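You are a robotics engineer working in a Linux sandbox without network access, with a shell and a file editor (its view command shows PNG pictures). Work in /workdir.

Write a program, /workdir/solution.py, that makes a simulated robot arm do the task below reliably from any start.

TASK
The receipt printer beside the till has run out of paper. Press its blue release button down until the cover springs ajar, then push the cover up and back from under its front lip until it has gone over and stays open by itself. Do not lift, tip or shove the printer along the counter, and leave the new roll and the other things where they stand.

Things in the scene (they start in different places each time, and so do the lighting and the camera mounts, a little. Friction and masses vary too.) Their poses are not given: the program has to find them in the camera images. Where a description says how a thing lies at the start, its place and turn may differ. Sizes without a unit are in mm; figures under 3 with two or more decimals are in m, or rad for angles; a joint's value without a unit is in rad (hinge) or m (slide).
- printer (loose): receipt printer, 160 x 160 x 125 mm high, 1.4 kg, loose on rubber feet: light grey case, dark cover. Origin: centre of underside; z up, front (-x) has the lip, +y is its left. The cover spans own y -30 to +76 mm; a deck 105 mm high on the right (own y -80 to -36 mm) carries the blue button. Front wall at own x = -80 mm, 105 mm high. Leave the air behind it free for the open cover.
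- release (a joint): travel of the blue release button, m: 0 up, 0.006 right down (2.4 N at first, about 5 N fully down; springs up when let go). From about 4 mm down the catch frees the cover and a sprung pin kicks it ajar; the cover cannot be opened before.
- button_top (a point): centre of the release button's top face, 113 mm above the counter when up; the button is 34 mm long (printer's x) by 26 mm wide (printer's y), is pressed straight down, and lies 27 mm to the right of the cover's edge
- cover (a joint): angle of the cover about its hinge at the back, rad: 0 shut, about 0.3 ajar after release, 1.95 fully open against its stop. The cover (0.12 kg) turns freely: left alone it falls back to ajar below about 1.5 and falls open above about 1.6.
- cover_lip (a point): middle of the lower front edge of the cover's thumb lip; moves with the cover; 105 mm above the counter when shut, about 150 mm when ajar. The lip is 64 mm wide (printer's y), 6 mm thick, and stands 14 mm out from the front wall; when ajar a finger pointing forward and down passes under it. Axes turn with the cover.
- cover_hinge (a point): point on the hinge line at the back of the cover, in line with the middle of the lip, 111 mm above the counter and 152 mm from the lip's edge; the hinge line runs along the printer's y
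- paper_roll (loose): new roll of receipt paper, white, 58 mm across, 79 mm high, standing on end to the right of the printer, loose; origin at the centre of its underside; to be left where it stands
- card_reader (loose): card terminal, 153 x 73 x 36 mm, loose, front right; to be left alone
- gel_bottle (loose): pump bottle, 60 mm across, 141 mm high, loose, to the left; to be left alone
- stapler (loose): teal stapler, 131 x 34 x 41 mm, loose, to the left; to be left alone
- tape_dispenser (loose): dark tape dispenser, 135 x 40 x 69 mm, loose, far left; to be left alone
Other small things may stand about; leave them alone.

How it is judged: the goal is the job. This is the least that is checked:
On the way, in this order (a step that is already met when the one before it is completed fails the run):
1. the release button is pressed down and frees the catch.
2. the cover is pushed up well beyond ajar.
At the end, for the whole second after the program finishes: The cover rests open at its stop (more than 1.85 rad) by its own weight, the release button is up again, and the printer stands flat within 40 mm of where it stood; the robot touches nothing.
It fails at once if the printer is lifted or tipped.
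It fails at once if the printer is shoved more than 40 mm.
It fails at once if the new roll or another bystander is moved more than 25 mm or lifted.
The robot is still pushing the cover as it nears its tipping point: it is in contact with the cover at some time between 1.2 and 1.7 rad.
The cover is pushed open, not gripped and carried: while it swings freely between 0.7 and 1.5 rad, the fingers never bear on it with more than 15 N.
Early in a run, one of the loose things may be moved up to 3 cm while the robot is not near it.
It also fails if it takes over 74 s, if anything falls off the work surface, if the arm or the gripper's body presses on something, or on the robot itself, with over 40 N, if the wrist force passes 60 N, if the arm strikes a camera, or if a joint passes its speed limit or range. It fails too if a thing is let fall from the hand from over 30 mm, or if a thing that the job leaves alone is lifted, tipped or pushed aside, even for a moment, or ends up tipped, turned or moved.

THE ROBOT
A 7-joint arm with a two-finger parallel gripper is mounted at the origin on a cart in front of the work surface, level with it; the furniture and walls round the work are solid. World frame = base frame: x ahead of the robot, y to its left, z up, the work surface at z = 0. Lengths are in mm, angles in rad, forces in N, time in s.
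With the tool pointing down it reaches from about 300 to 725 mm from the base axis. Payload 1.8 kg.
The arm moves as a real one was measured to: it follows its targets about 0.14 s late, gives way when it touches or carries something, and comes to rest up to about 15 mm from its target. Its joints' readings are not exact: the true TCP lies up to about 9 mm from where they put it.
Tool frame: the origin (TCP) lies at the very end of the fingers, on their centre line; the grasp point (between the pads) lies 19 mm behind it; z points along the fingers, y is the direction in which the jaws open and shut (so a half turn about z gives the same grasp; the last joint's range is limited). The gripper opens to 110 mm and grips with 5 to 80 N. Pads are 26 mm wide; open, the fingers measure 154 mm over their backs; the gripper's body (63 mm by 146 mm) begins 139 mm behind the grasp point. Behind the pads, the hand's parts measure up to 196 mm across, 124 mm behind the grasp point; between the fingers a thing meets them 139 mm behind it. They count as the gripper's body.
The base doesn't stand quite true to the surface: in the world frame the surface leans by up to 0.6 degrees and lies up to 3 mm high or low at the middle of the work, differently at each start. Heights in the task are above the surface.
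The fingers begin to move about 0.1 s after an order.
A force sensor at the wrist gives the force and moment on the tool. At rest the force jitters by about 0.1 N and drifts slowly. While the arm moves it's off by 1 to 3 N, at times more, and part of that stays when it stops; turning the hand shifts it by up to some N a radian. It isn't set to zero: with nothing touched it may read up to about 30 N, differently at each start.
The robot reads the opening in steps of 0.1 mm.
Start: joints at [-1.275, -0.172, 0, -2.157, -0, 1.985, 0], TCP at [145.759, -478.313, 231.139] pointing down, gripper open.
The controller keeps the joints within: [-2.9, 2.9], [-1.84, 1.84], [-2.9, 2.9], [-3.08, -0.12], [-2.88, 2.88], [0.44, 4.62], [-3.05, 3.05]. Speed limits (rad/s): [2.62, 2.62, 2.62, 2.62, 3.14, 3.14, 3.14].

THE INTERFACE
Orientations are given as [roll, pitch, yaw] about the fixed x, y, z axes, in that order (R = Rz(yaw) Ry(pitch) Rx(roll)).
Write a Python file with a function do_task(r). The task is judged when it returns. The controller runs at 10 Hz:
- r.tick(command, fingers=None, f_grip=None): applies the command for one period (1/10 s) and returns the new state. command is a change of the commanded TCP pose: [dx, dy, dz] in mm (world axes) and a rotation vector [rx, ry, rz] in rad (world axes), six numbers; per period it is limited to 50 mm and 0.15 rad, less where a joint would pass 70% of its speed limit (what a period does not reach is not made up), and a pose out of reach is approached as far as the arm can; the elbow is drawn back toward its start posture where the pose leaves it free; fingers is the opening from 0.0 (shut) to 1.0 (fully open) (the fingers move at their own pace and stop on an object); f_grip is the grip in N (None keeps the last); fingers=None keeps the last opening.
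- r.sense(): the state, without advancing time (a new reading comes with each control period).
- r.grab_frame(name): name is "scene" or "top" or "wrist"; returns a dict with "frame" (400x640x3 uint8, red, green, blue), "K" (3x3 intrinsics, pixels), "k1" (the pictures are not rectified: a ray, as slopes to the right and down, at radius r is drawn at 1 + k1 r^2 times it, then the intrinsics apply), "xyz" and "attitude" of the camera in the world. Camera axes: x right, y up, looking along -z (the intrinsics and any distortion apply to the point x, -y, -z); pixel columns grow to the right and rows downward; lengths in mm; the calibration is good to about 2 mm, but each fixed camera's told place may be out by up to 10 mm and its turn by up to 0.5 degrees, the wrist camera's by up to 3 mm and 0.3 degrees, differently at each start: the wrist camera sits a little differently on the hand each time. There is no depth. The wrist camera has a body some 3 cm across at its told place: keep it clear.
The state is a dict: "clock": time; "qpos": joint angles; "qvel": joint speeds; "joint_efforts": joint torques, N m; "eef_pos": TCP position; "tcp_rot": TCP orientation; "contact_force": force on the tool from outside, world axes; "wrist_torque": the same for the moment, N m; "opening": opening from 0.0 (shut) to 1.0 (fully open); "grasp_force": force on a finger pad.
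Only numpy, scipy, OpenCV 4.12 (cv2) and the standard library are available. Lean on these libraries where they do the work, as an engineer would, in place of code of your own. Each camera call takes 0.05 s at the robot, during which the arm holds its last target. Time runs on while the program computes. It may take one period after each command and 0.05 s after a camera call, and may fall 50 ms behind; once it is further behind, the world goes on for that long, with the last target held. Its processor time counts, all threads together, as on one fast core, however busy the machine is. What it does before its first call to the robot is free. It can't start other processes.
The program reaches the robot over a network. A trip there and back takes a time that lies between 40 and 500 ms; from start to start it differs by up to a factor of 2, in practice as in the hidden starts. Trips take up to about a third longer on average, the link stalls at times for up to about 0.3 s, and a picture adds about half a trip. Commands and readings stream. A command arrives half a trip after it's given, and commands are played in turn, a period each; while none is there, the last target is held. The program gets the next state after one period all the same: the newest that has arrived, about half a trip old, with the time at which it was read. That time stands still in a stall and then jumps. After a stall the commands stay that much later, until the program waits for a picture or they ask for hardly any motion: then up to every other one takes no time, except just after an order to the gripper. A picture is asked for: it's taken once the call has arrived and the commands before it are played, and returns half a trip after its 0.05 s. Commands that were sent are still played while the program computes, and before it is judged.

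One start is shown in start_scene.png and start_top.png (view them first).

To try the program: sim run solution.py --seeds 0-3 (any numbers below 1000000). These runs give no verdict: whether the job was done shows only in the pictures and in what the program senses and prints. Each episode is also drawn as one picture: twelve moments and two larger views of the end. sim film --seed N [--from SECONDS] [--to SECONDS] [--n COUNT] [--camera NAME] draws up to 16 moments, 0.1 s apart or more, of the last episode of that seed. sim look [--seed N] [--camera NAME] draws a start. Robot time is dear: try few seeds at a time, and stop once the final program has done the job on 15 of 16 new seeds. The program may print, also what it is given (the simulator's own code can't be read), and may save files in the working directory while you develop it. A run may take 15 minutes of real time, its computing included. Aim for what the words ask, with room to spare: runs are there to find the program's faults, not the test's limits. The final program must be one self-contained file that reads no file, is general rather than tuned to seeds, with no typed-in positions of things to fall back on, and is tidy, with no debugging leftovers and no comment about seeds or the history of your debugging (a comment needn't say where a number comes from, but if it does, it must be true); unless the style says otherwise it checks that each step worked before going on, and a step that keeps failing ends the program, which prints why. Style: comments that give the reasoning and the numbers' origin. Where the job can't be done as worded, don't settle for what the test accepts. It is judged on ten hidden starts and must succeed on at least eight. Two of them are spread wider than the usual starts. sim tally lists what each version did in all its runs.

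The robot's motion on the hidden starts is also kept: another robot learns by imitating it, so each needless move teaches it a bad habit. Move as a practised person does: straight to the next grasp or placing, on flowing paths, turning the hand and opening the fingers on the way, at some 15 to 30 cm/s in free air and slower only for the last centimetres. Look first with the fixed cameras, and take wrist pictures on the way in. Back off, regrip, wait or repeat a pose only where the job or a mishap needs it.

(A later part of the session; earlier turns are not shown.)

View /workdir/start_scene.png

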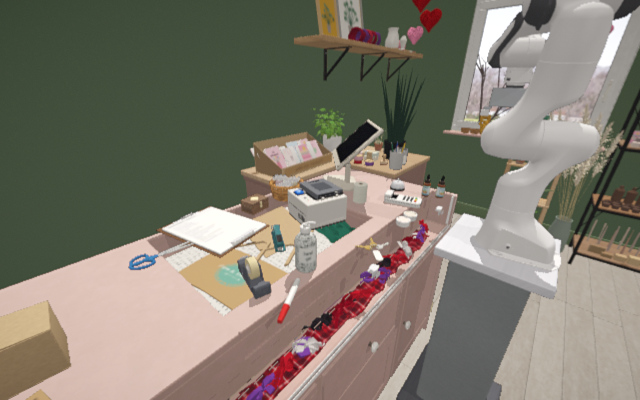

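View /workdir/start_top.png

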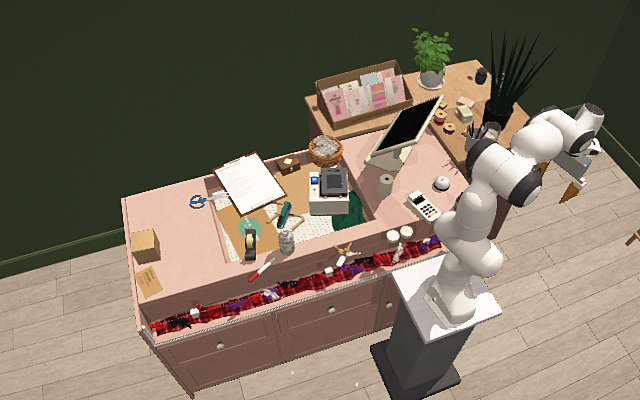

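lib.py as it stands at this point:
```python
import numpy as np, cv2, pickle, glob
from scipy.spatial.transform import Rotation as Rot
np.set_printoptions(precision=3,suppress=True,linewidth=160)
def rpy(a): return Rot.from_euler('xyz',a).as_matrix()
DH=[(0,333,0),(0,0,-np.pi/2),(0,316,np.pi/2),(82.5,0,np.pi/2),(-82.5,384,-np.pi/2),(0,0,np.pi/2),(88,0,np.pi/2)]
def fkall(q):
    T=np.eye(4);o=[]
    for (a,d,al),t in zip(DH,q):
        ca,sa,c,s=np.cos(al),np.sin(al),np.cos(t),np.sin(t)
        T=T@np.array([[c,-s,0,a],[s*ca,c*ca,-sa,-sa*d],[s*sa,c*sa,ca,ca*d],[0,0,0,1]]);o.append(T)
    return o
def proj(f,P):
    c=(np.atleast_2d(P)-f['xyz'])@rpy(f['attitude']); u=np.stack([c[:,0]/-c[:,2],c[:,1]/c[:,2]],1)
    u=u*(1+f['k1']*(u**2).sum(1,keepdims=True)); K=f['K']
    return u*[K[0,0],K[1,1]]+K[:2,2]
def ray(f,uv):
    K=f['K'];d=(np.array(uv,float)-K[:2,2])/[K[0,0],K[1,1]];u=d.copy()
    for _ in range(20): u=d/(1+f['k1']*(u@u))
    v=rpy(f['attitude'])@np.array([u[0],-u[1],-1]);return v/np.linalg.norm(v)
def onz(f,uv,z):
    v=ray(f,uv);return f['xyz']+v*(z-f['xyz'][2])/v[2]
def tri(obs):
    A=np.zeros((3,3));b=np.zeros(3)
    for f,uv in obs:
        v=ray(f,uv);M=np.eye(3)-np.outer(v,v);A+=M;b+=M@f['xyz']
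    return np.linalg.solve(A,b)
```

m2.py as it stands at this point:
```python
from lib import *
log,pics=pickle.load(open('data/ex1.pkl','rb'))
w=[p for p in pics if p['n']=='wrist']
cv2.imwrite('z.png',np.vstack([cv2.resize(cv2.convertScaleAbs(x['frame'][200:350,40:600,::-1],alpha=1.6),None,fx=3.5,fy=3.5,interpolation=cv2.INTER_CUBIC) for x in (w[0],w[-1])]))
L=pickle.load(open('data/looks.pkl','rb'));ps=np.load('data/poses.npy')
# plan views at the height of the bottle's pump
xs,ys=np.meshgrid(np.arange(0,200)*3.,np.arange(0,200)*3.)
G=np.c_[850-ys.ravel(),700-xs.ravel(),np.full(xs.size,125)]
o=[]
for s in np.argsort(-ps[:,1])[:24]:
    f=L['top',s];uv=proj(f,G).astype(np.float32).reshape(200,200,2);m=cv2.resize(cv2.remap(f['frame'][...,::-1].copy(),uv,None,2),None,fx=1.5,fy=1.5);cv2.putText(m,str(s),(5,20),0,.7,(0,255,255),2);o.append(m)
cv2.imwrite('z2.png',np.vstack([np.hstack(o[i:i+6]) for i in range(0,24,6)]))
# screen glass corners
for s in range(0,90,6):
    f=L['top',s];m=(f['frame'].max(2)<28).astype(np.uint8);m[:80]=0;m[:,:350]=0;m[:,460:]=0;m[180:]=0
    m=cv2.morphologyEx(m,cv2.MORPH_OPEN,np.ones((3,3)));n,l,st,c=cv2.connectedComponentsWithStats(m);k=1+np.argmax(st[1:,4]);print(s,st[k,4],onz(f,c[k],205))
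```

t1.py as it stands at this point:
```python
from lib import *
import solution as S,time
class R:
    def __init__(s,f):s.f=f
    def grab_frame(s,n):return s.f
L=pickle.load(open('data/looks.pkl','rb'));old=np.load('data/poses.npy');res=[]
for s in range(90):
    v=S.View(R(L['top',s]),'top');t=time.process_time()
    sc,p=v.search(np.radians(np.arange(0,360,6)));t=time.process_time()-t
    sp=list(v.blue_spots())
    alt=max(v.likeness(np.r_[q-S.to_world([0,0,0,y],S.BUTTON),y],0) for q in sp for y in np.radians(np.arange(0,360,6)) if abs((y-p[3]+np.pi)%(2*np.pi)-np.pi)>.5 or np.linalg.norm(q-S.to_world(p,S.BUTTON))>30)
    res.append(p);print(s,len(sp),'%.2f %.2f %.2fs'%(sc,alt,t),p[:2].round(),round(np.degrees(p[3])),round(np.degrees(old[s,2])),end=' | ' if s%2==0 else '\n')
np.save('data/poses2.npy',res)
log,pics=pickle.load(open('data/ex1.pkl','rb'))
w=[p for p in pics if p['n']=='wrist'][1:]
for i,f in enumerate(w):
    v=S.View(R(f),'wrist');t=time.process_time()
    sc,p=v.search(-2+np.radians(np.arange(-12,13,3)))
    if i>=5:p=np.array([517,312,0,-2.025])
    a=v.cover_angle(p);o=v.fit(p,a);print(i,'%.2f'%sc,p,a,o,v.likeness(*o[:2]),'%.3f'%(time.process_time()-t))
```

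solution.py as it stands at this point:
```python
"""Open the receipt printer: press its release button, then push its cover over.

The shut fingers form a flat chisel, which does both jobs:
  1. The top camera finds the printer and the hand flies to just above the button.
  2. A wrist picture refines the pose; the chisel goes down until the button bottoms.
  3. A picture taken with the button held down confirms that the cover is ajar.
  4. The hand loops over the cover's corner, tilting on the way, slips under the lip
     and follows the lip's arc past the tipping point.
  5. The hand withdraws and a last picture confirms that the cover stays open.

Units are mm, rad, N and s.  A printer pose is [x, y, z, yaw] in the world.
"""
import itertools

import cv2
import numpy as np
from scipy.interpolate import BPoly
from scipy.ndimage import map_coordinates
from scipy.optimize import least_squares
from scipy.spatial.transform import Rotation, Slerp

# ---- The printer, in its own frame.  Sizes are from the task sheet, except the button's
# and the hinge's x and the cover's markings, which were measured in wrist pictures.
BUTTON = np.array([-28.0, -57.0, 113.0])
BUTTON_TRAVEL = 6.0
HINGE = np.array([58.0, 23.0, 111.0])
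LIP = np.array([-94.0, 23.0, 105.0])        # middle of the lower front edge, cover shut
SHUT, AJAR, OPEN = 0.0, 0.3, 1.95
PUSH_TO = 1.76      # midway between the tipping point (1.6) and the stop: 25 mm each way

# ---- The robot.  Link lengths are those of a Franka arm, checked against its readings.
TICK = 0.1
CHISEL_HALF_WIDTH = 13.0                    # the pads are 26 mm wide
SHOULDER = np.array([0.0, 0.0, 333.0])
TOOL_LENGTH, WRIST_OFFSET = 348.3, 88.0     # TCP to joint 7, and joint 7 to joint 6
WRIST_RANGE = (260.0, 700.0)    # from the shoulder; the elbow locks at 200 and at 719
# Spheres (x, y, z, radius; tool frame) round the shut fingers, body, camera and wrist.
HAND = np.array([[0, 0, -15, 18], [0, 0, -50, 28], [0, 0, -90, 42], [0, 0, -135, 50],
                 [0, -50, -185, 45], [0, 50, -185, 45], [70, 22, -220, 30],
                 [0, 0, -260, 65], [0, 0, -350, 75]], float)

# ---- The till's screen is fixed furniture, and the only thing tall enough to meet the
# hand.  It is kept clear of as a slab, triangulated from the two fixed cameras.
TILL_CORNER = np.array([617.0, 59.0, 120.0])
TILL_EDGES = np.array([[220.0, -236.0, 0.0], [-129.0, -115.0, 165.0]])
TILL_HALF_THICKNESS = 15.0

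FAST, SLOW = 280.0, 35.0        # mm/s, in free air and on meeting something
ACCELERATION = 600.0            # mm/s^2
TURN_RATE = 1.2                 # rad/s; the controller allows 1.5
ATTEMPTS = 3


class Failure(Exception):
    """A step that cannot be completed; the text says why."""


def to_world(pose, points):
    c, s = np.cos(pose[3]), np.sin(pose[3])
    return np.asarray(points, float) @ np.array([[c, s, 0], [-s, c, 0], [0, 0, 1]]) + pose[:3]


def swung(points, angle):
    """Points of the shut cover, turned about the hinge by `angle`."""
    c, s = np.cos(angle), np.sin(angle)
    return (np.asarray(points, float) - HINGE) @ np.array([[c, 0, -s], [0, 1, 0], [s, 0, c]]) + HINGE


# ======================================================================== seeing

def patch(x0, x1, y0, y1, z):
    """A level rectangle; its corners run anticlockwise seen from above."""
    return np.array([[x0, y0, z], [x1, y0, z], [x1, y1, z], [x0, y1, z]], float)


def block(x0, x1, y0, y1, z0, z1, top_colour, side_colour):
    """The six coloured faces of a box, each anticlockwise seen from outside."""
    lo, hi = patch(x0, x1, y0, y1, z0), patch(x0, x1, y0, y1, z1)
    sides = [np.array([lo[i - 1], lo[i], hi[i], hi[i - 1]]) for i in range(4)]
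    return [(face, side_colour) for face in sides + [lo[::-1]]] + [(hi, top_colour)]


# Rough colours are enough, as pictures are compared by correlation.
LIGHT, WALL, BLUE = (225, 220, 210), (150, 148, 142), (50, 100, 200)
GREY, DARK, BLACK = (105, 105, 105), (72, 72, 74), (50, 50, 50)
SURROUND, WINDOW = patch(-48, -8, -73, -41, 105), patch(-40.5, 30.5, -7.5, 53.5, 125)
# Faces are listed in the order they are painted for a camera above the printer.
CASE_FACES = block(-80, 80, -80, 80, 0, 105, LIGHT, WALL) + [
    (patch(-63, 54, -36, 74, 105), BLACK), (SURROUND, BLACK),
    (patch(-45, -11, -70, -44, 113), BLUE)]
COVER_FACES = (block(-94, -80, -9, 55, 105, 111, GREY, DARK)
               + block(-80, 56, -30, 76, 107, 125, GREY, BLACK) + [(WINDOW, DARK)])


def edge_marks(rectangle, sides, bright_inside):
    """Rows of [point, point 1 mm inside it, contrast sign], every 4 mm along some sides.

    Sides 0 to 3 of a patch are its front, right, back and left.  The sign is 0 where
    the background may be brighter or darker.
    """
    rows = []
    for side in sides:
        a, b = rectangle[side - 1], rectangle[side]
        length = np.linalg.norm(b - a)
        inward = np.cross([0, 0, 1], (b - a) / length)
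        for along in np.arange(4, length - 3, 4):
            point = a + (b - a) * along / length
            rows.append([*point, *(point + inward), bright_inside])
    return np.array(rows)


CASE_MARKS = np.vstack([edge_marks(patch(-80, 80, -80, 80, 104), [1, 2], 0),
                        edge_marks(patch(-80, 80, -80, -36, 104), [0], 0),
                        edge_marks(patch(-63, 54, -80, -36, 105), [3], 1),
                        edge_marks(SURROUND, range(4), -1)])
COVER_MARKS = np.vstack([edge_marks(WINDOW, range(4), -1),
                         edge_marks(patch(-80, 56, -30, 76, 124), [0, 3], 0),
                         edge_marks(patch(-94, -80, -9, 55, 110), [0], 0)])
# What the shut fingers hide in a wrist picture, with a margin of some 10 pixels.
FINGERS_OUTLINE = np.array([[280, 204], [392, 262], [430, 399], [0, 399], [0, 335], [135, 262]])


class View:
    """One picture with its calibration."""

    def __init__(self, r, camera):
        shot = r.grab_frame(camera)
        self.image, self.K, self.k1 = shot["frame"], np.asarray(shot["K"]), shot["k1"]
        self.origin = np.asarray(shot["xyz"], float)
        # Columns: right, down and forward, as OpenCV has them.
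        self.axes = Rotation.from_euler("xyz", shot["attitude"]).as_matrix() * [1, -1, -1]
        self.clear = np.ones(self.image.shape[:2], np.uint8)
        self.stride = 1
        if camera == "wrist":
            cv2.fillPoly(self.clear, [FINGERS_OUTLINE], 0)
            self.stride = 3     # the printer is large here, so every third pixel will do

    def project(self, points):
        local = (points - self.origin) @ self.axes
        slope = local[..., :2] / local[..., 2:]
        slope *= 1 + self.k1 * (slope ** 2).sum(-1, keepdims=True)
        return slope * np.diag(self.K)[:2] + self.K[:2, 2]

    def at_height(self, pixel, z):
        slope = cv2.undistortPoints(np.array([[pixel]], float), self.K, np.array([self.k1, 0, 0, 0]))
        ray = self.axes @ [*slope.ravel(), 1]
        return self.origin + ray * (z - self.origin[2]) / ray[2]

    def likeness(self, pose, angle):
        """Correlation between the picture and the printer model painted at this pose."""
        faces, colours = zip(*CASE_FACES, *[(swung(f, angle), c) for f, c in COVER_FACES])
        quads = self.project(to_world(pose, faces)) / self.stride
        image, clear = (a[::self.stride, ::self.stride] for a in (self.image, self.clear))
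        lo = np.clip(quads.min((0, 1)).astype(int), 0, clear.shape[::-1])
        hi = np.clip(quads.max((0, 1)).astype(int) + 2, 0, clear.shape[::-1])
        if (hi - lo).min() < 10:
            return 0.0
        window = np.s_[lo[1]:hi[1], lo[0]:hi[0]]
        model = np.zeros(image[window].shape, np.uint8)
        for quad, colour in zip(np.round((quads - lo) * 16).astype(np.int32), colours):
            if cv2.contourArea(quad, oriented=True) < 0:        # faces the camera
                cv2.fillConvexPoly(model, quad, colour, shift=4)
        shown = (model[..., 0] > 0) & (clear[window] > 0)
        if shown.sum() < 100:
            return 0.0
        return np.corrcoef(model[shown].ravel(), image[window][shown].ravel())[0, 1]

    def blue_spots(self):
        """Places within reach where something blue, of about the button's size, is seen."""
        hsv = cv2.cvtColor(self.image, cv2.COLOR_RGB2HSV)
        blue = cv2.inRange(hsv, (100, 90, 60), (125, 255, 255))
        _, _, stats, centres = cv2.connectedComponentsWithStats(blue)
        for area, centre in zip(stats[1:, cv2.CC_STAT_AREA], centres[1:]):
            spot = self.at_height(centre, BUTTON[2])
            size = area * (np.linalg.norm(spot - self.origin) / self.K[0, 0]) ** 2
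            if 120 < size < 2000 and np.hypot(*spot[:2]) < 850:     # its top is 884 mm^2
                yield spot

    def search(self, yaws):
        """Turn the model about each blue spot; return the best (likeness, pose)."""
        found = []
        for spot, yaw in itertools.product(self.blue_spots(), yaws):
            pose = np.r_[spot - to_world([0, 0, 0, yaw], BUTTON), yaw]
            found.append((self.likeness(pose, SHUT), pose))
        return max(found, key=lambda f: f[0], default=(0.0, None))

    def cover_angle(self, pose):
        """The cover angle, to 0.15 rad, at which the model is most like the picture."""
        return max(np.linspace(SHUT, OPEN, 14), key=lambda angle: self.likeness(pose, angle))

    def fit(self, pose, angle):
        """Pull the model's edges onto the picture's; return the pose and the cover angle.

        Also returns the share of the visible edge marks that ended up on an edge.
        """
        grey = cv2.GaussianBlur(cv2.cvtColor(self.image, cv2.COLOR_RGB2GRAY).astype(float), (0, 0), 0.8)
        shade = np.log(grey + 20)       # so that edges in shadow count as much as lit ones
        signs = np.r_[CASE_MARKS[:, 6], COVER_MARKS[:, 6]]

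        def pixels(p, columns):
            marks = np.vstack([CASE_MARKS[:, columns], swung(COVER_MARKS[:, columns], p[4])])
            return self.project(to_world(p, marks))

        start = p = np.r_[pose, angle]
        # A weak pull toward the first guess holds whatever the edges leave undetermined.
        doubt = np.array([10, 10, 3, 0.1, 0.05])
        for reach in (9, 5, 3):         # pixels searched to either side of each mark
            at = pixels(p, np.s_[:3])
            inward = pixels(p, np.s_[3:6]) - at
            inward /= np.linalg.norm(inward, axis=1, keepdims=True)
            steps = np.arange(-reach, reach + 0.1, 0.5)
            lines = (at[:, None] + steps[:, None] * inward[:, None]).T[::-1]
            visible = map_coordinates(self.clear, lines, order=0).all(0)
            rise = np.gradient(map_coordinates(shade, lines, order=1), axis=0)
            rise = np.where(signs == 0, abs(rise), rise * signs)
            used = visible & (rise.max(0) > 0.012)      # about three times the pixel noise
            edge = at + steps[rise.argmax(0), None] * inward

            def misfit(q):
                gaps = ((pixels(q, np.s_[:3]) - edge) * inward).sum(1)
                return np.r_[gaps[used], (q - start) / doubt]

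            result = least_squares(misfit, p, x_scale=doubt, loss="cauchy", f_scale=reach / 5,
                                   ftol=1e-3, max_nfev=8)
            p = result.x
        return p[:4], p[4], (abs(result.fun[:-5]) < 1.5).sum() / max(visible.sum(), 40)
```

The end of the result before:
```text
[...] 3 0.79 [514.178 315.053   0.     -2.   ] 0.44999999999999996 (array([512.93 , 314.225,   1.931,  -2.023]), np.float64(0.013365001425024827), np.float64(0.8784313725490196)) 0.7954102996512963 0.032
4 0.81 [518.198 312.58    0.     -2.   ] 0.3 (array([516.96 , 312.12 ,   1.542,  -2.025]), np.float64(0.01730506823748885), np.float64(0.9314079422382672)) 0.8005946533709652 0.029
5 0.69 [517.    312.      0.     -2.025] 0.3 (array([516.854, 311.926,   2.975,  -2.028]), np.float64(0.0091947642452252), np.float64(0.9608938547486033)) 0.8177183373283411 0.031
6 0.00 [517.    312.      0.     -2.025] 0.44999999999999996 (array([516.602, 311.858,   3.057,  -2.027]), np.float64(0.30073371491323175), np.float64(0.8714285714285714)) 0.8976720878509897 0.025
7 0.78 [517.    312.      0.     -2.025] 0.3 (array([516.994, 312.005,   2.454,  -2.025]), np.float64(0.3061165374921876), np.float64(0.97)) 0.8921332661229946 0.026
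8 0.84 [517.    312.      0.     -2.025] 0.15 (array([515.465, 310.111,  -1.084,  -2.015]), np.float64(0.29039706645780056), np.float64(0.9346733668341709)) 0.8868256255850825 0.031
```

```bash
cd /workdir; python3 - <<'E'
s=open('solution.py').read()
s=s.replace('''        self.stride = 1
        if camera == "wrist":
            cv2.fillPoly(self.clear, [FINGERS_OUTLINE], 0)
            self.stride = 3     # the printer is large here, so every third pixel will do
''','''        if camera == "wrist":
            cv2.fillPoly(self.clear, [FINGERS_OUTLINE], 0)
        # Copies for matching, in which the printer is about 100 pixels across.
        self.zoom = 0.5 if camera == "wrist" else 2.0
        self.zoomed = [cv2.resize(a, None, fx=self.zoom, fy=self.zoom) for a in (self.image, self.clear)]
''')
s=s.replace('''        quads = self.project(to_world(pose, faces)) / self.stride
        image, clear = (a[::self.stride, ::self.stride] for a in (self.image, self.clear))
''','''        quads = (self.project(to_world(pose, faces)) + 0.5) * self.zoom - 0.5
        image, clear = self.zoomed
''')
open('solution.py','w').write(s)
E
cat > t2.py <<'E'
from lib import *
import time,types,sys
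class R:
    def __init__(s,f):s.f=f
    def grab_frame(s,n):return s.f
L=pickle.load(open('data/looks.pkl','rb'));ref=np.load('data/poses2.npy')
src=open('solution.py').read()
def test(name,*reps):
    t=src
    for a,b in reps: assert a in t;t=t.replace(a,b)
    S=types.ModuleType('s');exec(t,S.__dict__);o=[];t0=time.process_time()
    for s in range(90):
        v=S.View(R(L['top',s]),'top');g=[0];b=[0]
        for q in v.blue_spots():
            for y in np.radians(np.arange(0,360,6)):
                p=np.r_[q-S.to_world([0,0,0,y],S.BUTTON),y];sc=v.likeness(p,0)
                (b if abs((y-ref[s,3]+np.pi)%(2*np.pi)-np.pi)>.5 or np.linalg.norm(p[:2]-ref[s,:2])>60 else g).append(sc)
        o.append((max(g),max(b)))
    o=np.array(o);print(name,'good',np.sort(o[:,0])[[0,1,45]],'bad',np.sort(o[:,1])[[45,-2,-1]],'margin',np.sort(o[:,0]-o[:,1])[:4],(time.process_time()-t0)/90)
test('z2')
test('z3',('else 2.0','else 3.0'))
test('nowall',('(150, 148, 142)','(0,0,0)'))
test('wall180',('(150, 148, 142)','(175,172,165)'))
test('wall125',('(150, 148, 142)','(125,122,118)'))
test('sidesdark',('107, 125, GREY, BLACK','109, 125, GREY, DARK'))
test('nowall z3',('(150, 148, 142)','(0,0,0)'),('else 2.0','else 3.0'))
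E
OMP_NUM_THREADS=1 python3 t2.py
```

```text
z2 good [0.516 0.543 0.673] bad [0.291 0.495 0.5  ] margin [0.147 0.152 0.18  0.196] 0.08726285913333333
z3 good [0.511 0.558 0.683] bad [0.291 0.49  0.498] margin [0.157 0.172 0.186 0.196] 0.1999017468777778
nowall good [0.654 0.677 0.795] bad [0.355 0.564 0.601] margin [0.163 0.179 0.236 0.251] 0.06069803384444445
wall180 good [0.426 0.433 0.598] bad [0.329 0.538 0.57 ] margin [-0.018  0.014  0.027  0.034] 0.07464618768888892
wall125 good [0.581 0.631 0.724] bad [0.274 0.408 0.426] margin [0.261 0.272 0.275 0.288] 0.09328933853333328
sidesdark good [0.537 0.554 0.675] bad [0.306 0.484 0.517] margin [0.145 0.165 0.193 0.205] 0.08284794637777781
nowall z3 good [0.642 0.682 0.807] bad [0.357 0.57  0.601] margin [0.172 0.182 0.244 0.25 ] 0.11218025712222218
```

```bash
cd /workdir; sed -i 's/(150, 148, 142)/(125, 122, 118)/; s/^import itertools/import itertools\nfrom collections import deque/' solution.py; cat >> solution.py <<'E'


# ======================================================================== planning

def unit(v):
    return v / np.linalg.norm(v, axis=-1, keepdims=True)


def bezier(*controls, count=60):
    return BPoly(np.array(controls, float)[:, None], [0, 1])(np.linspace(0, 1, count))


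def distance_along(points):
    return np.r_[0, np.linalg.norm(np.diff(points, axis=0), axis=1).cumsum()]


def turning(points, start, end, span=(0.0, 1.0)):
    """Hand orientations along a path, easing from `start` to `end` over a share of it."""
    run = distance_along(points)
    u = np.interp(run / run[-1], span, (0, 1))
    return Slerp([0, 1], Rotation.concatenate([start, end]))(np.clip(u * u * (3 - 2 * u), 0, 1))


def hand(heading, yaw=0.0, tilt=0.0, lean=0.0):
    """Fingers pointing down, then leant to the printer's side and tilted to its back."""
    printer = Rotation.from_euler("z", yaw)
    return (printer * Rotation.from_euler("xy", [lean, -tilt]) * printer.inv()
            * Rotation.from_euler("xz", [np.pi, heading]))


def hand_heading(pose):
    """The hand's yaw that lays the chisel's flat side along the lip.

    Of the two that do, take the one that keeps the last joint well inside its range
    and is the smaller turn from the start.
    """
    favourite = np.arctan2(pose[1], pose[0]) - 0.5
    return favourite + (pose[3] - favourite + np.pi / 2) % np.pi - np.pi / 2


def till_clearance(points, rotations):
    """The least distance between the hand and the till's screen along a path."""
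    centres = points[:, None] + HAND[:, :3] @ np.swapaxes(rotations.as_matrix(), -1, -2) - TILL_CORNER
    nearest = np.clip(centres @ np.linalg.pinv(TILL_EDGES), 0, 1) @ TILL_EDGES
    return (np.linalg.norm(centres - nearest, axis=-1) - HAND[:, 3]).min() - TILL_HALF_THICKNESS


def reach_margin(points, rotation):
    """How far the wrist stays inside the range in which the elbow moves freely."""
    fingers = rotation.apply([0, 0, 1])
    arm = points - SHOULDER - TOOL_LENGTH * fingers
    along = arm @ fingers
    across = np.linalg.norm(np.cross(arm, fingers), axis=1) - WRIST_OFFSET
    wrist = np.hypot(along, across)
    return min(wrist.min() - WRIST_RANGE[0], WRIST_RANGE[1] - wrist.max())


def chisel_axes(tilt):
    """In the printer's frame: along the fingers, and out of the side that pushes."""
    c, s = np.cos(tilt), np.sin(tilt)
    return np.array([s, 0, -c]), np.array([c, 0, s])


def lifting_path(tilt):
    """TCP paths in the printer's frame: the hook under the lip, and the sweep after it.

    The chisel's side bears on the lip's lower edge, with the tip some 20 mm beyond it.
    The hook ends rising as steeply as the lip will, and the tip then creeps toward the
    edge.  So friction always helps to lift; a flatter push could stick, drive the
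    cover into its hinge and tip the printer, which takes only about 8 N at that height.
    """
    along, out = chisel_axes(tilt)
    sweep = []
    for angle in np.linspace(AJAR, PUSH_TO, 50):
        depth = np.interp(angle, [AJAR, 1.0], [24, 17])
        # Once the cover leans past the fingers, the tip itself pushes on its underside.
        inward, _ = chisel_axes(min(tilt, np.pi / 2 - angle))
        sweep.append(swung(LIP, angle) + depth * inward - CHISEL_HALF_WIDTH * out)
    rise = unit(sweep[1] - sweep[0])
    # The hook passes the lip 18 mm off, to allow for the arm's tracking, and its last
    # 6 mm of closing, which allows for the camera, are made along the rising line.
    foot = sweep[0] - rise * min(6 / (rise @ out), 16)
    entry = sweep[0] - 18 * out - 35 * along
    turn = entry + along * ((foot - entry) @ along)
    hook = np.vstack([np.linspace(entry, turn, 12)[:-1],
                      bezier(turn, turn + 5 * along, foot - 5 * rise, foot, count=16)[:-1],
                      np.linspace(foot, sweep[0], 6)[:-1]])
    return hook, np.array(sweep)


def choose_tilt(pose):
    """The most forward tilt, up to 25 degrees, that the reach and the till allow.

    A lip that faces away from the robot, or straight at it, leaves room for little
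    tilt; leaning sideways often wins some back and is used only where it does.
    """
    options = []
    for tilt in np.radians([25, 20, 15, 10, 5, 0]):
        points = to_world(pose, np.vstack(lifting_path(tilt))[::4])
        for lean in np.radians([0, 12, -12, 24, -24]):
            rotation = hand(hand_heading(pose), pose[3], tilt, lean)
            shortfall = min(0, reach_margin(points, rotation), till_clearance(points, rotation) - 30)
            options.append((tilt - 0.3 * abs(lean) + 0.1 * shortfall, shortfall, tilt, rotation))
    _, shortfall, tilt, rotation = max(options, key=lambda option: option[0])
    if shortfall < -18:
        raise Failure("the lip is out of reach, or too near the till")
    return tilt, rotation


# ======================================================================== moving

class Arm:
    """Streams paths to the robot and trims out the arm's steady following error."""

    def __init__(self, r):
        self.r = r
        self.state = r.sense()
        self.goal = self.sent = np.array(self.state["eef_pos"], float)
        self.rotation = Rotation.from_euler("xyz", self.state["tcp_rot"])
        self.trim = np.zeros(3)
        # The arm's lag and the link's delay together stay under 12 periods.
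        self.recent = deque([np.r_[self.goal, self.trim]] * 12, maxlen=12)

    def force(self):
        return np.asarray(self.state["contact_force"], float)

    def look(self):
        view = View(self.r, "wrist")
        self.state = self.r.sense()
        self.recent.extend([self.recent[-1]] * 3)       # the target was held meanwhile
        return view

    def step(self, goal, rotation):
        target = goal + self.trim
        turn = (rotation * self.rotation.inv()).as_rotvec()
        self.state = self.r.tick(np.r_[target - self.sent, turn], fingers=0.0, f_grip=20)
        self.goal, self.sent, self.rotation = goal, target, rotation
        self.recent.append(np.r_[goal, self.trim])

    def update_trim(self):
        """Compare the reading with the nearest point of the recent path.

        That needs no knowledge of the delay.  Taking the trim that was in force at that
        point into account keeps the same error from being corrected twice.
        """
        recent = np.array(self.recent)
        dense = np.linspace(recent[:-1], recent[1:], 20, axis=1).reshape(-1, 6)
        errors = dense[:, :3] - self.state["eef_pos"]
        nearest = np.linalg.norm(errors, axis=1).argmin()
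        needed = np.clip(dense[nearest, 3:] + errors[nearest], -18, 18)
        self.trim = self.trim + 0.3 * (needed - self.trim)

    def follow(self, points, rotations, speed=FAST, stop=None, trimming=None):
        """Run along a path from rest to rest; return False if `stop()` cut it short."""
        run = distance_along(points)
        ds = np.diff(run)
        bend = np.linalg.norm(np.gradient(unit(np.gradient(points, run, axis=0)), run, axis=0), axis=1)
        spin = np.gradient((rotations * rotations[0].inv()).magnitude(), run)
        v = np.minimum(speed, np.sqrt(ACCELERATION / (bend + 1e-9)))
        v = np.minimum(v, TURN_RATE / (abs(spin) + 1e-9))
        v[[0, -1]] = 0
        # No point is passed faster than allows braking to, or starting from, any other.
        v = np.sqrt((v ** 2 + 2 * ACCELERATION * abs(run[:, None] - run)).min(1))
        times = np.r_[0, (2 * ds / (v[:-1] + v[1:])).cumsum()]
        orientation = Slerp(times, rotations)
        for t in np.linspace(0, times[-1], int(np.ceil(times[-1] / TICK)) + 1)[1:]:
            self.step(np.array([np.interp(t, times, axis) for axis in points.T]), orientation(t))
            if stop and stop():
                return False
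            if trimming is None or trimming():
                self.update_trim()
        return True

    def shift(self, offset, **options):
        """A straight move with the hand's orientation kept."""
        points = np.linspace(self.goal, self.goal + offset, 20)
        return self.follow(points, turning(points, self.rotation, self.rotation), **options)


# ======================================================================== the job

def find_printer(r):
    """A first pose from the fixed cameras, good to about 25 mm and 6 degrees."""
    for camera in ("top", "scene", "top"):
        likeness, pose = View(r, camera).search(np.radians(np.arange(0, 360, 6)))
        if likeness > 0.48:     # the printer scores 0.58 or more, other things up to 0.43
            return pose
    raise Failure("the fixed cameras do not show the printer")


def fly_over_button(arm, pose):
    """Go to where the wrist camera sees the printer, shutting and turning the hand."""
    rotation = hand(hand_heading(pose))
    # Standing 40 mm back keeps the button clear of the fingers in the picture, even if
    # the first pose is out and the printer has been moved since.
    end = to_world(pose, BUTTON) + rotation.apply([-40, 0, -125])
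    middle = (arm.goal + end) / 2
    away = unit(np.r_[-unit(middle[:2]), 1.0])      # up and toward the base
    for bow in range(0, 300, 20):                   # the straightest path that misses the till
        points = bezier(arm.goal, middle + bow * away, end)
        rotations = turning(points, arm.rotation, rotation)
        if till_clearance(points[:-8], rotations[:-8]) > 50:
            break
    arm.follow(points, rotations)


def measure(view, pose):
    """Fit the model with the cover shut and ajar; return (pose, angle), or None."""
    pose, angle, share = max((view.fit(pose, angle) for angle in (SHUT, AJAR)), key=lambda f: f[2])
    return (pose, angle) if share > 0.55 else None


def locate(arm, pose):
    """The printer's pose and its cover's angle, from a wrist picture taken above it."""
    view = arm.look()
    likeness, pose = view.search(pose[3] + np.radians(np.arange(-24, 25, 3)))
    return measure(view, pose) if likeness > 0.5 else None


def press_button(arm, pose):
    """Press until the cover is seen ajar; return the printer's pose then, or None."""
    # Aiming 3 mm outboard leaves the springing cover some 9 mm beside the fingers.
    top = to_world(pose, BUTTON + [0, -3, 0])
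    up = np.array([0, 0, 1.0])
    # The arm gives about 1.4 mm a newton, so the target has to go well below the button.
    points = np.vstack([bezier(arm.goal, [*top[:2], arm.goal[2] - 35], top + 60 * up, top + 25 * up),
                        np.linspace(top + 24 * up, top - 30 * up, 28)])
    speed = np.interp(points[:, 2] - top[2], [6, 70], [SLOW, 200])
    unloaded = arm.force()[2]

    def height():
        return arm.state["eef_pos"][2] - top[2]

    def pressed():
        # The button takes 5 N; what is already on its way to the arm adds some 6 N.
        # Higher up, where the arm is fast and the sensor noisy, only a collision counts.
        return arm.force()[2] - unloaded > (4.5 if height() < 4 else 12)

    arm.follow(points, turning(points, arm.rotation, hand(hand_heading(pose)), (0, 0.6)),
               speed, pressed, trimming=lambda: height() > 8)
    for deeper in (True, False):
        seen = measure(arm.look(), pose)
        if seen and seen[1] > AJAR / 2:
            # The button at the bottom of its travel gives the height better than a camera.
            pose = seen[0]
            pose[2] = arm.state["eef_pos"][2] - (BUTTON[2] - BUTTON_TRAVEL)
            return pose
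        if deeper:
            arm.shift(-8 * up, speed=SLOW, trimming=lambda: False)
    return None


def push_cover(arm, pose):
    """Loop over to the lip, hook under it, sweep the cover over and draw back."""
    tilt, rotation = choose_tilt(pose)
    along, out = (to_world([0, 0, 0, pose[3]], axis) for axis in chisel_axes(tilt))
    hook, sweep = (to_world(pose, part) for part in lifting_path(tilt))
    crest = [*arm.goal[:2], max(arm.goal[2] - 30, pose[2] + 215)]
    loop = bezier(arm.goal, crest, hook[0] - 55 * along, hook[0])[:-1]
    points = np.vstack([loop, hook, sweep])
    speed = np.r_[np.full(len(loop), 200), np.linspace(80, SLOW, len(hook)),
                  np.interp(np.linspace(0, 1, len(sweep)), [0, 0.3], [SLOW, 150])]
    run = distance_along(points)
    rotations = turning(points, arm.rotation, rotation, run[[12, len(loop)]] / run[-1])
    arm.follow(points, rotations, speed, trimming=lambda: arm.state["eef_pos"][2] > pose[2] + 125 or True)
    arm.shift(-25 * out - 30 * along, speed=150)


def do_task(r):
    arm = Arm(r)
    pose = find_printer(r)
    fly_over_button(arm, pose)
    pose, angle = locate(arm, pose)
    pose = press_button(arm, pose)
    push_cover(arm, pose)
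    print(arm.look().cover_angle(pose))
E
cat > t3.py <<'E'
# offline: kinematic stand-in for the controller; checks joint ranges, speeds and clearances
from lib import *
import solution as S,sys,time
q0=np.array([-1.275,-.172,0,-2.157,0,1.985,0])
lo=np.array([-2.9,-1.84,-2.9,-3.08,-2.88,.44,-3.05]);hi=np.array([2.9,1.84,2.9,-.12,2.88,4.62,3.05]);vl=np.array([2.62]*4+[3.14]*3)
def fk(q):
    T=fkall(q);p=T[-1][:3,3]+348.3*T[-1][:3,2]
    return p,T[-1][:3,:3],np.array([np.r_[np.cross(t[:3,2],p-t[:3,3])/1000,t[:3,2]] for t in T]).T
class R:
    def __init__(s):s.q=q0.copy();s.p,s.R,_=fk(s.q);s.log=[]
    def sense(s):
        p,Rm,_=fk(s.q);return dict(eef_pos=p,tcp_rot=Rot.from_matrix(Rm).as_euler('xyz'),contact_force=np.zeros(3))
    def tick(s,c,**k):
        s.p=s.p+c[:3];s.R=Rot.from_rotvec(c[3:]).as_matrix()@s.R;q=s.q.copy()
        for i in range(5):
            p,Rm,J=fk(q);e=np.r_[(s.p-p)/1000,Rot.from_matrix(s.R@Rm.T).as_rotvec()]
            Ji=J.T@np.linalg.inv(J@J.T+1e-5*np.eye(6));q=q+Ji@e+(.1*(np.eye(7)-Ji@J)@(q0-q) if i==0 else 0)
        s.log.append((q,abs(q-s.q)/.1/vl,s.p.copy(),s.R.copy(),np.linalg.norm(fk(q)[0]-s.p),np.linalg.norm(c[3:])));s.q=q;return s.sense()
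F=np.array([[x,sy*np.interp(z,[0,30,65,82,120],[3,15,26,38,38]),-z] for x in(-13,0,13) for sy in(-1,-.5,0,.5,1) for z in np.arange(0,120,4)])
def boxd(P,a,b): return np.linalg.norm(np.maximum(0,np.maximum(a-P,P-b)),axis=1).min()
def run(pose):
    r=R();a=S.Arm(r);a.update_trim=lambda:0
    S.fly_over_button(a,pose);n0=len(r.log)
    top=S.to_world(pose,S.BUTTON+[0,-3,-18]);a.shift(top-a.goal);n1=len(r.log)
    t=time.process_time();tilt,rot=S.choose_tilt(pose);t=time.process_time()-t;S.push_cover(a,pose)
    q=np.array([l[0] for l in r.log]);sp=np.array([l[1] for l in r.log]);P=np.array([l[2] for l in r.log]);Rs=Rot.from_matrix([l[3] for l in r.log])
    d=[]
    for p,Rm in zip(P[n1:],Rs[n1:].as_matrix()):
        X=(F@Rm.T+p-pose[:3])@rpy([0,0,pose[3]]);c=S.swung(X,-.3)
        if len(d)>3 and (X[:,2].min()<150 and X[0,1]>0):break
        d.append(min(boxd(c,np.array([-80,-30,105]),np.array([56,76,125])),boxd(c,np.array([-94,-9,105]),np.array([-80,55,111]))))
    lean=np.degrees(np.arcsin((rot.apply([0,0,1])@rpy([0,0,pose[3]]))[1]))
    return np.r_[pose[:2],np.degrees(pose[3]),np.degrees(tilt),lean,np.minimum(q-lo,hi-q).min(),q[:,3].max(),sp.max(),max(l[4] for l in r.log),max(l[5] for l in r.log),S.till_clearance(P,Rs),min(d[3:]),n0/10,(len(P)-n1)/10,t]
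ps=list(np.load('data/poses2.npy'));rng=np.random.default_rng(0)
ps+= [np.array([rng.uniform(420,600),rng.uniform(90,400),0,rng.uniform(0,6.28)]) for _ in range(90)]
np.set_printoptions(precision=2,linewidth=200)
print('x y yaw tilt lean jmargin q4max speed ikerr turn till cover Tfly Tpush cpu');A=[]
for i,p in enumerate(ps):
    try:o=run(p)
    except S.Failure as e: print(i,p,e);continue
    A.append(o)
    if o[3]<15 or o[5]<.2 or o[7]>.6 or o[10]<30: print(i,o)
A=np.array(A);print(A[:90].min(0));print(A[:90].max(0));print(np.unique(A[:90,3].round(),return_counts=True),np.unique(A[:90,4].round(),return_counts=True))
E
OMP_NUM_THREADS=1 python3 t3.py
```

```text
x y yaw tilt lean jmargin q4max speed ikerr turn till cover Tfly Tpush cpu
0 [510.75 329.49 192.    10.   -12.     0.43  -0.99   0.58   0.     0.07 110.37  11.8    3.8    5.4    0.01]
1 [495.82 323.86 246.    20.    24.     0.4   -1.05   0.62   0.     0.12 126.52  10.3    3.6    5.2    0.01]
3 [500.28 272.02 222.    10.     0.     0.43  -1.02   0.64   0.     0.1  112.48  11.84   3.5    5.4    0.01]
4 [533.49 246.28 252.    25.    12.     0.47  -0.91   0.79   0.     0.12  87.24   9.24   3.4    5.1    0.01]
5 [453.42 293.15 264.    25.     0.     0.38  -1.01   0.86   0.     0.12 141.61   9.17   3.5    5.1    0.01]
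7 [546.28 289.12 282.    25.    -0.     0.44  -1.01   0.69   0.     0.09 108.1    9.17   3.7    5.1    0.01]
8 [501.57 281.62  72.    25.    -0.     0.46  -1.9    0.67   0.     0.12  54.94   9.17   3.4    5.1    0.01]
9 [509.3  360.29 252.    20.    24.     0.4   -0.87   0.65   0.     0.12 125.72  10.3    3.7    5.2    0.01]
10 [527.22 158.13  42.    20.    -0.     0.27  -2.08   0.47   0.     0.12  21.46  10.19   3.     5.2    0.01]
12 [492.32 235.25 114.    25.    24.     0.52  -1.36   1.29  26.65   0.12  31.33   9.29   3.5    5.1    0.01]
13 [445.84 310.89 192.    25.   -24.     0.38  -1.02   0.69   0.     0.12 130.02   9.04   3.7    5.1    0.01]
14 [452.82 140.58 168.    25.    24.     0.47  -0.92   0.94   0.     0.12  29.34   9.29   3.2    5.1    0.01]
15 [449.74 354.63  72.    25.    -0.     0.36  -1.96   0.69   0.     0.12  88.04   9.17   3.5    5.1    0.01]
16 [451.97 212.85 114.    15.    24.     0.5   -1.55   0.65   0.     0.1   31.81  11.16   3.4    5.3    0.01]
19 [454.6  375.93  24.    25.    -0.     0.3   -2.1    0.61   0.     0.09 131.93   9.17   3.4    5.1    0.01]
20 [547.59 231.11 312.    25.    -0.     0.46  -1.84   0.73   0.     0.09  94.07   9.17   3.3    5.1    0.01]
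21 [552.62 324.47  48.    25.    -0.     0.42  -1.79   0.71   0.     0.11  51.02   9.17   3.4    5.1    0.01]
22 [509.69 289.89  42.    25.    12.     0.34  -2.02   0.64   0.     0.11  60.55   9.24   3.3    5.1    0.01]
25 [473.77 257.84 252.    25.    12.     0.41  -1.21   0.7    0.     0.12 125.09   9.24   3.4    5.1    0.01]
27 [453.48 311.97 198.    15.     0.     0.39  -1.01   0.66   0.     0.07 139.18  11.07   3.7    5.3    0.01]
28 [468.27 287.84 168.    25.     0.     0.43  -0.97   0.71   0.     0.09 112.77   9.17   3.7    5.1    0.01]
32 [505.82 340.13  42.    25.    -0.     0.29  -1.96   0.66   0.     0.1   77.52   9.17   3.4    5.1    0.01]
33 [467.61 196.8  120.     0.     0.     0.51  -1.92   0.43   0.     0.01  33.6   13.4    3.4    5.5    0.01]
34 [521.18 177.85  72.    10.   -12.     0.35  -1.93   0.5    0.     0.12  38.98  11.8    3.3    5.4    0.01]
35 [564.75 317.78  36.    25.    -0.     0.39  -1.82   0.66   0.     0.1   52.61   9.17   3.4    5.1    0.01]
36 [465.38 303.92  66.    25.    -0.     0.3   -2.02   0.61   0.     0.12  69.84   9.17   3.3    5.1    0.01]
37 [432.04 221.52 216.    25.     0.     0.38  -0.95   0.94   0.     0.1  140.44   9.17   3.3    5.1    0.01]
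41 [490.61 364.08 276.    25.    12.     0.4   -1.11   0.61   0.     0.12 130.47   9.24   3.8    5.1    0.01]
42 [446.76 156.39  90.     5.   -12.     0.31  -2.03   0.48   0.     0.05  37.16  12.55   3.2    5.5    0.01]
45 [523.62 212.28 264.    25.    -0.     0.46  -1.07   0.75   0.     0.09  96.59   9.17   3.5    5.1    0.01]
46 [556.08 186.6   96.     0.   -24.     0.48  -1.54   1.43   0.     0.08  16.17  13.34   3.5    5.5    0.01]
47 [556.88 206.51  60.    25.   -12.     0.3   -1.84   0.7    0.     0.12  48.24   9.11   3.3    5.1    0.01]
48 [470.33 218.32 192.    20.     0.     0.44  -0.99   0.78   0.     0.08 108.44  10.19   3.4    5.2    0.01]
50 [515.59 351.86  36.    25.    -0.     0.33  -1.93   0.68   0.     0.09  80.2    9.17   3.5    5.1    0.01]
51 [498.28 152.05   0.     2.2 ] the lip is out of reach, or too near the till
52 [465.92 308.9  282.    25.    -0.     0.37  -1.28   0.62   0.     0.09 152.94   9.17   3.7    5.1    0.01]
53 [531.43 266.99  96.    25.    24.     0.55  -1.3    1.18   0.     0.12  36.45   9.29   3.7    5.1    0.01]
54 [510.69 182.32 144.    15.    24.     0.53  -0.85   0.8    0.     0.1   15.51  11.16   3.4    5.3    0.01]
55 [477.05 245.36 114.    25.    24.     0.51  -1.38   1.08   0.     0.12  40.18   9.29   3.5    5.1    0.01]
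56 [532.46 189.91 204.    10.     0.     0.5   -1.06   0.61   0.     0.09  70.15  11.84   3.4    5.4    0.01]
57 [481.9  337.05 156.    25.     0.     0.44  -1.08   1.01   0.     0.09 109.3    9.17   3.9    5.1    0.01]
60 [518.36 198.22 246.    25.    12.     0.47  -1.13   0.71   0.     0.12  84.38   9.24   3.3    5.1    0.02]
63 [573.46 329.9   78.    25.    -0.     0.59  -1.47   0.67   0.     0.12  54.08   9.17   3.7    5.1    0.02]
64 [453.87 240.98 222.    20.     0.     0.39  -0.97   0.85   0.     0.1  132.59  10.19   3.4    5.2    0.01]
65 [482.78 307.59 210.    10.     0.     0.41  -1.     0.61   0.     0.08 126.69  11.84   3.7    5.4    0.01]
66 [451.24 117.59 234.    25.     0.     0.44  -1.35   0.77   0.     0.12  83.68   9.17   3.     5.1    0.01]
68 [461.12 188.83 246.    25.     0.     0.42  -1.2    0.81   0.     0.12 117.65   9.17   3.2    5.1    0.01]
71 [479.71 311.74 198.    15.   -12.     0.41  -0.91   0.68   0.     0.07 125.22  11.03   3.7    5.3    0.01]
72 [511.1  165.38   0.     2.62] the lip is out of reach, or too near the till
74 [488.81 101.67  60.     5.   -12.     0.21  -2.13   0.42   0.     0.12  -6.59  12.55   3.1    5.5    0.01]
75 [444.07 314.28 192.    25.   -24.     0.38  -1.03   0.68   0.     0.12 132.5    9.04   3.7    5.1    0.01]
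77 [455.81 223.39 204.    20.     0.     0.41  -1.03   0.8    0.     0.09 122.9   10.19   3.4    5.2    0.01]
79 [557.84 303.74 108.    25.     0.     0.55  -1.26   1.28   0.     0.09  50.16   9.17   3.9    5.1    0.01]
81 [562.86 210.47 180.    15.   -24.     0.53  -0.94   0.56   0.     0.1   50.77  10.98   3.5    5.3    0.01]
83 [514.35 147.89  84.     0.   -24.     0.29  -1.79   0.82   0.     0.08  29.36  13.34   3.3    5.5    0.01]
85 [475.61 229.23 126.    25.    12.     0.5   -1.56   0.97   0.01   0.1   33.59   9.24   3.5    5.1    0.01]
87 [443.8  163.97  90.    10.   -12.     0.3   -2.03   0.5    0.     0.05  33.73  11.8    3.2    5.4    0.01]
89 [543.34 186.67 144.    20.    12.     0.56  -0.74   0.8    0.     0.08  12.87  10.25   3.5    5.2    0.01]
92 [529.19 316.14 195.61   5.     0.     0.45  -0.96   0.5    0.     0.07  99.8   12.59   3.8    5.5    0.01]
94 [574.33 100.41 262.54  25.    -0.     0.56  -1.23   0.61   0.     0.09  39.52   9.17   3.2    5.1    0.02]
95 [451.62 357.59 194.83  20.   -24.     0.37  -1.01   0.67   0.     0.11 146.87  10.09   3.8    5.2    0.01]
97 [442.37 297.89 232.87  25.    24.     0.36  -0.94   0.82   0.     0.12 151.68   9.29   3.5    5.1    0.01]
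99 [596.55 302.52 234.05   5.    24.     0.5   -0.96   0.38   0.     0.1   69.85  12.66   3.7    5.5    0.02]
100 [543.92 210.57  48.61  25.    -0.     0.32  -1.95   0.61   0.     0.12  52.55   9.17   3.1    5.1    0.01]
101 [549.87 252.86 111.63  25.    12.     0.56  -1.46   1.24   0.     0.1   32.82   9.24   3.7    5.1    0.01]
103 [484.4  267.17 115.81  25.    12.     0.5   -1.63   1.24   0.     0.1   47.32   9.24   3.6    5.1    0.01]
104 [526.97 194.75 140.91  15.    12.     0.54  -1.2    0.54   0.     0.07  17.12  11.11   3.5    5.3    0.01]
105 [580.25 160.42 224.23  15.    24.     0.55  -1.09   0.54   0.     0.11  54.31  11.16   3.3    5.3    0.01]
106 [435.12 348.12 283.21  25.    -0.     0.34  -1.2    0.67   0.     0.09 170.55   9.17   3.8    5.1    0.01]
108 [480.5  136.59   0.     2.83] the lip is out of reach, or too near the till
109 [563.34 161.5   18.72  25.    12.     0.27  -2.06   0.57   0.     0.1   18.3    9.24   3.     5.1    0.02]
110 [492.82 151.54  32.65  15.    12.     0.3   -2.15   0.34   0.     0.12  19.04  11.11   2.8    5.3    0.01]
111 [524.46 182.6  241.8   25.    12.     0.49  -1.07   0.75   0.     0.12  76.92   9.24   3.2    5.1    0.01]
112 [455.91 382.06 131.37  25.     0.     0.42  -1.51   0.71   0.     0.09 117.41   9.17   4.     5.1    0.02]
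114 [499.27 385.92 179.87  20.   -24.     0.41  -1.02   0.93   0.     0.11 121.61  10.09   4.     5.2    0.01]
119 [587.77 125.63 262.31  25.    -0.     0.52  -1.02   0.71   0.     0.09  52.51   9.17   3.3    5.1    0.01]
121 [575.46 394.17 344.42  25.    -0.     0.45  -1.53   0.81   0.     0.09 101.92   9.17   3.8    5.1    0.02]
123 [568.03 238.8   83.61  25.   -12.     0.59  -1.61   0.82   0.     0.12  30.03   9.11   3.6    5.1    0.01]
124 [564.34 376.29  95.76  25.     0.     0.53  -0.94   0.83   0.     0.09  58.54   9.17   4.1    5.1    0.01]
126 [427.29 316.92 221.06  15.     0.     0.35  -1.07   0.7    0.     0.1  161.38  11.07   3.6    5.3    0.01]
131 [521.2  170.25  86.96   5.   -24.     0.33  -1.73   1.04   0.     0.09  37.86  12.52   3.4    5.5    0.01]
132 [579.86 160.02  44.82  25.   -12.     0.24  -1.87   0.65   0.     0.11   4.94   9.11   3.2    5.1    0.01]
133 [471.9  271.7  199.37  15.     0.     0.41  -1.02   0.69   0.     0.08 122.15  11.07   3.6    5.3    0.01]
134 [565.75 263.75 103.78  25.    12.     0.58  -1.33   1.31   0.     0.1   37.59   9.24   3.8    5.1    0.01]
135 [494.32 343.62 225.43   5.     0.     0.4   -1.01   0.54   0.     0.1  130.71  12.59   3.7    5.5    0.01]
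136 [592.63 204.52 198.84   0.     0.     0.55  -1.09   0.38   0.     0.08  57.88  13.4    3.5    5.5    0.01]
137 [526.91 352.97  52.34  25.    -0.     0.41  -1.81   0.74   0.     0.11  60.36   9.17   3.5    5.1    0.01]
138 [493.17 372.09  15.5   25.    -0.     0.41  -2.03   0.96   0.     0.09 116.73   9.17   3.5    5.1    0.01]
140 [421.79 203.16  28.29   5.    -0.     0.21  -2.14   0.31   0.     0.11  84.2   12.59   2.8    5.5    0.01]
144 [507.99 392.7  279.11  25.    12.     0.38  -0.9    0.64   0.     0.1  145.48   9.24   4.     5.1    0.01]
146 [578.64 248.32 123.88  25.     0.     0.58  -1.36   0.84   0.     0.09  36.29   9.17   3.8    5.1    0.01]
147 [599.09 187.94  65.74  20.   -24.     0.32  -1.64   0.74   0.     0.12  38.59  10.09   3.4    5.2    0.01]
148 [578.42 341.82 240.32   5.    24.     0.47  -1.     0.39   0.     0.1   87.81  12.66   3.8    5.5    0.01]
150 [574.93 166.62  50.82  25.   -12.     0.27  -1.85   0.65   0.     0.11  12.71   9.11   3.3    5.1    0.02]
151 [540.61 311.53  60.11  25.    -0.     0.47  -1.78   0.75   0.     0.12  51.99   9.17   3.4    5.1    0.01]
152 [491.2  372.18 202.     5.     0.     0.4   -0.96   0.63   0.     0.07 131.73  12.59   3.9    5.5    0.01]
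153 [524.1  150.18 189.27  15.     0.     0.52  -0.99   0.72   0.     0.08  52.99  11.07   3.3    5.3    0.02]
154 [514.22 117.57 353.32  25.   -12.     0.29  -2.17   0.49   0.     0.1    3.27   9.11   2.7    5.1    0.01]
155 [522.85  91.99 278.01  25.   -12.     0.5   -1.48   1.36   0.     0.1   26.42   9.11   3.     5.1    0.01]
156 [596.09 272.86 115.03  25.     0.     0.59  -1.18   0.97   0.     0.09  47.82   9.17   3.9    5.1    0.01]
159 [433.01 244.99 267.74  25.     0.     0.37  -1.44   0.76   0.     0.12 142.31   9.17   3.5    5.1    0.01]
160 [451.9  210.3   22.63  10.    -0.     0.22  -2.15   0.37   0.     0.1   80.15  11.84   2.9    5.4    0.02]
161 [550.66 117.21   0.     2.48] the lip is out of reach, or too near the till
163 [557.87 373.75  45.84  25.    -0.     0.48  -1.69   0.74   0.     0.1   55.12   9.17   3.6    5.1    0.02]
165 [534.13 243.94  58.85  25.    -0.     0.4   -1.9    0.67   0.     0.12  52.3    9.17   3.3    5.1    0.01]
169 [565.46 241.54 355.75  25.    -0.     0.46  -2.01   0.89   0.     0.09  59.56   9.17   3.2    5.1    0.01]
170 [452.93 388.54 288.18  25.    -0.     0.34  -0.97   0.76   0.     0.09 169.23   9.17   3.9    5.1    0.01]
171 [506.63 342.2  216.92   5.     0.     0.41  -0.91   0.56   0.     0.09 122.37  12.59   3.8    5.5    0.01]
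172 [537.92 373.24  23.49  25.    -0.     0.44  -1.87   0.62   0.     0.09  84.89   9.17   3.5    5.1    0.01]
173 [570.3  208.36   0.     2.04] the lip is out of reach, or too near the till
174 [598.92 332.17 174.7   10.   -24.     0.51  -0.88   0.5    0.     0.09  61.8   11.76   4.     5.4    0.01]
175 [496.07 362.03  31.24  25.    -0.     0.31  -1.99   0.65   0.     0.09  98.44   9.17   3.5    5.1    0.01]
177 [478.01 336.96  81.08  25.    -0.     0.51  -1.84   0.74   0.     0.12  62.84   9.17   3.6    5.1    0.01]
178 [485.22 219.41 194.81  15.     0.     0.45  -1.12   0.64   0.     0.08 101.31  11.07   3.4    5.3    0.01]
[422.97 101.67   0.     0.   -24.     0.21  -2.17   0.28   0.     0.01  -6.59   9.04   2.7    5.1    0.01]
[588.13 375.93 354.    25.    24.     0.59  -0.74   1.43  26.65   0.12 183.21  13.4    3.9    5.5    0.02]
(array([ 0.,  5., 10., 15., 20., 25.]), array([ 3,  2,  6,  5,  9, 65])) (array([-24., -12.,   0.,  12.,  24.]), array([ 6,  9, 58,  8,  9]))
```

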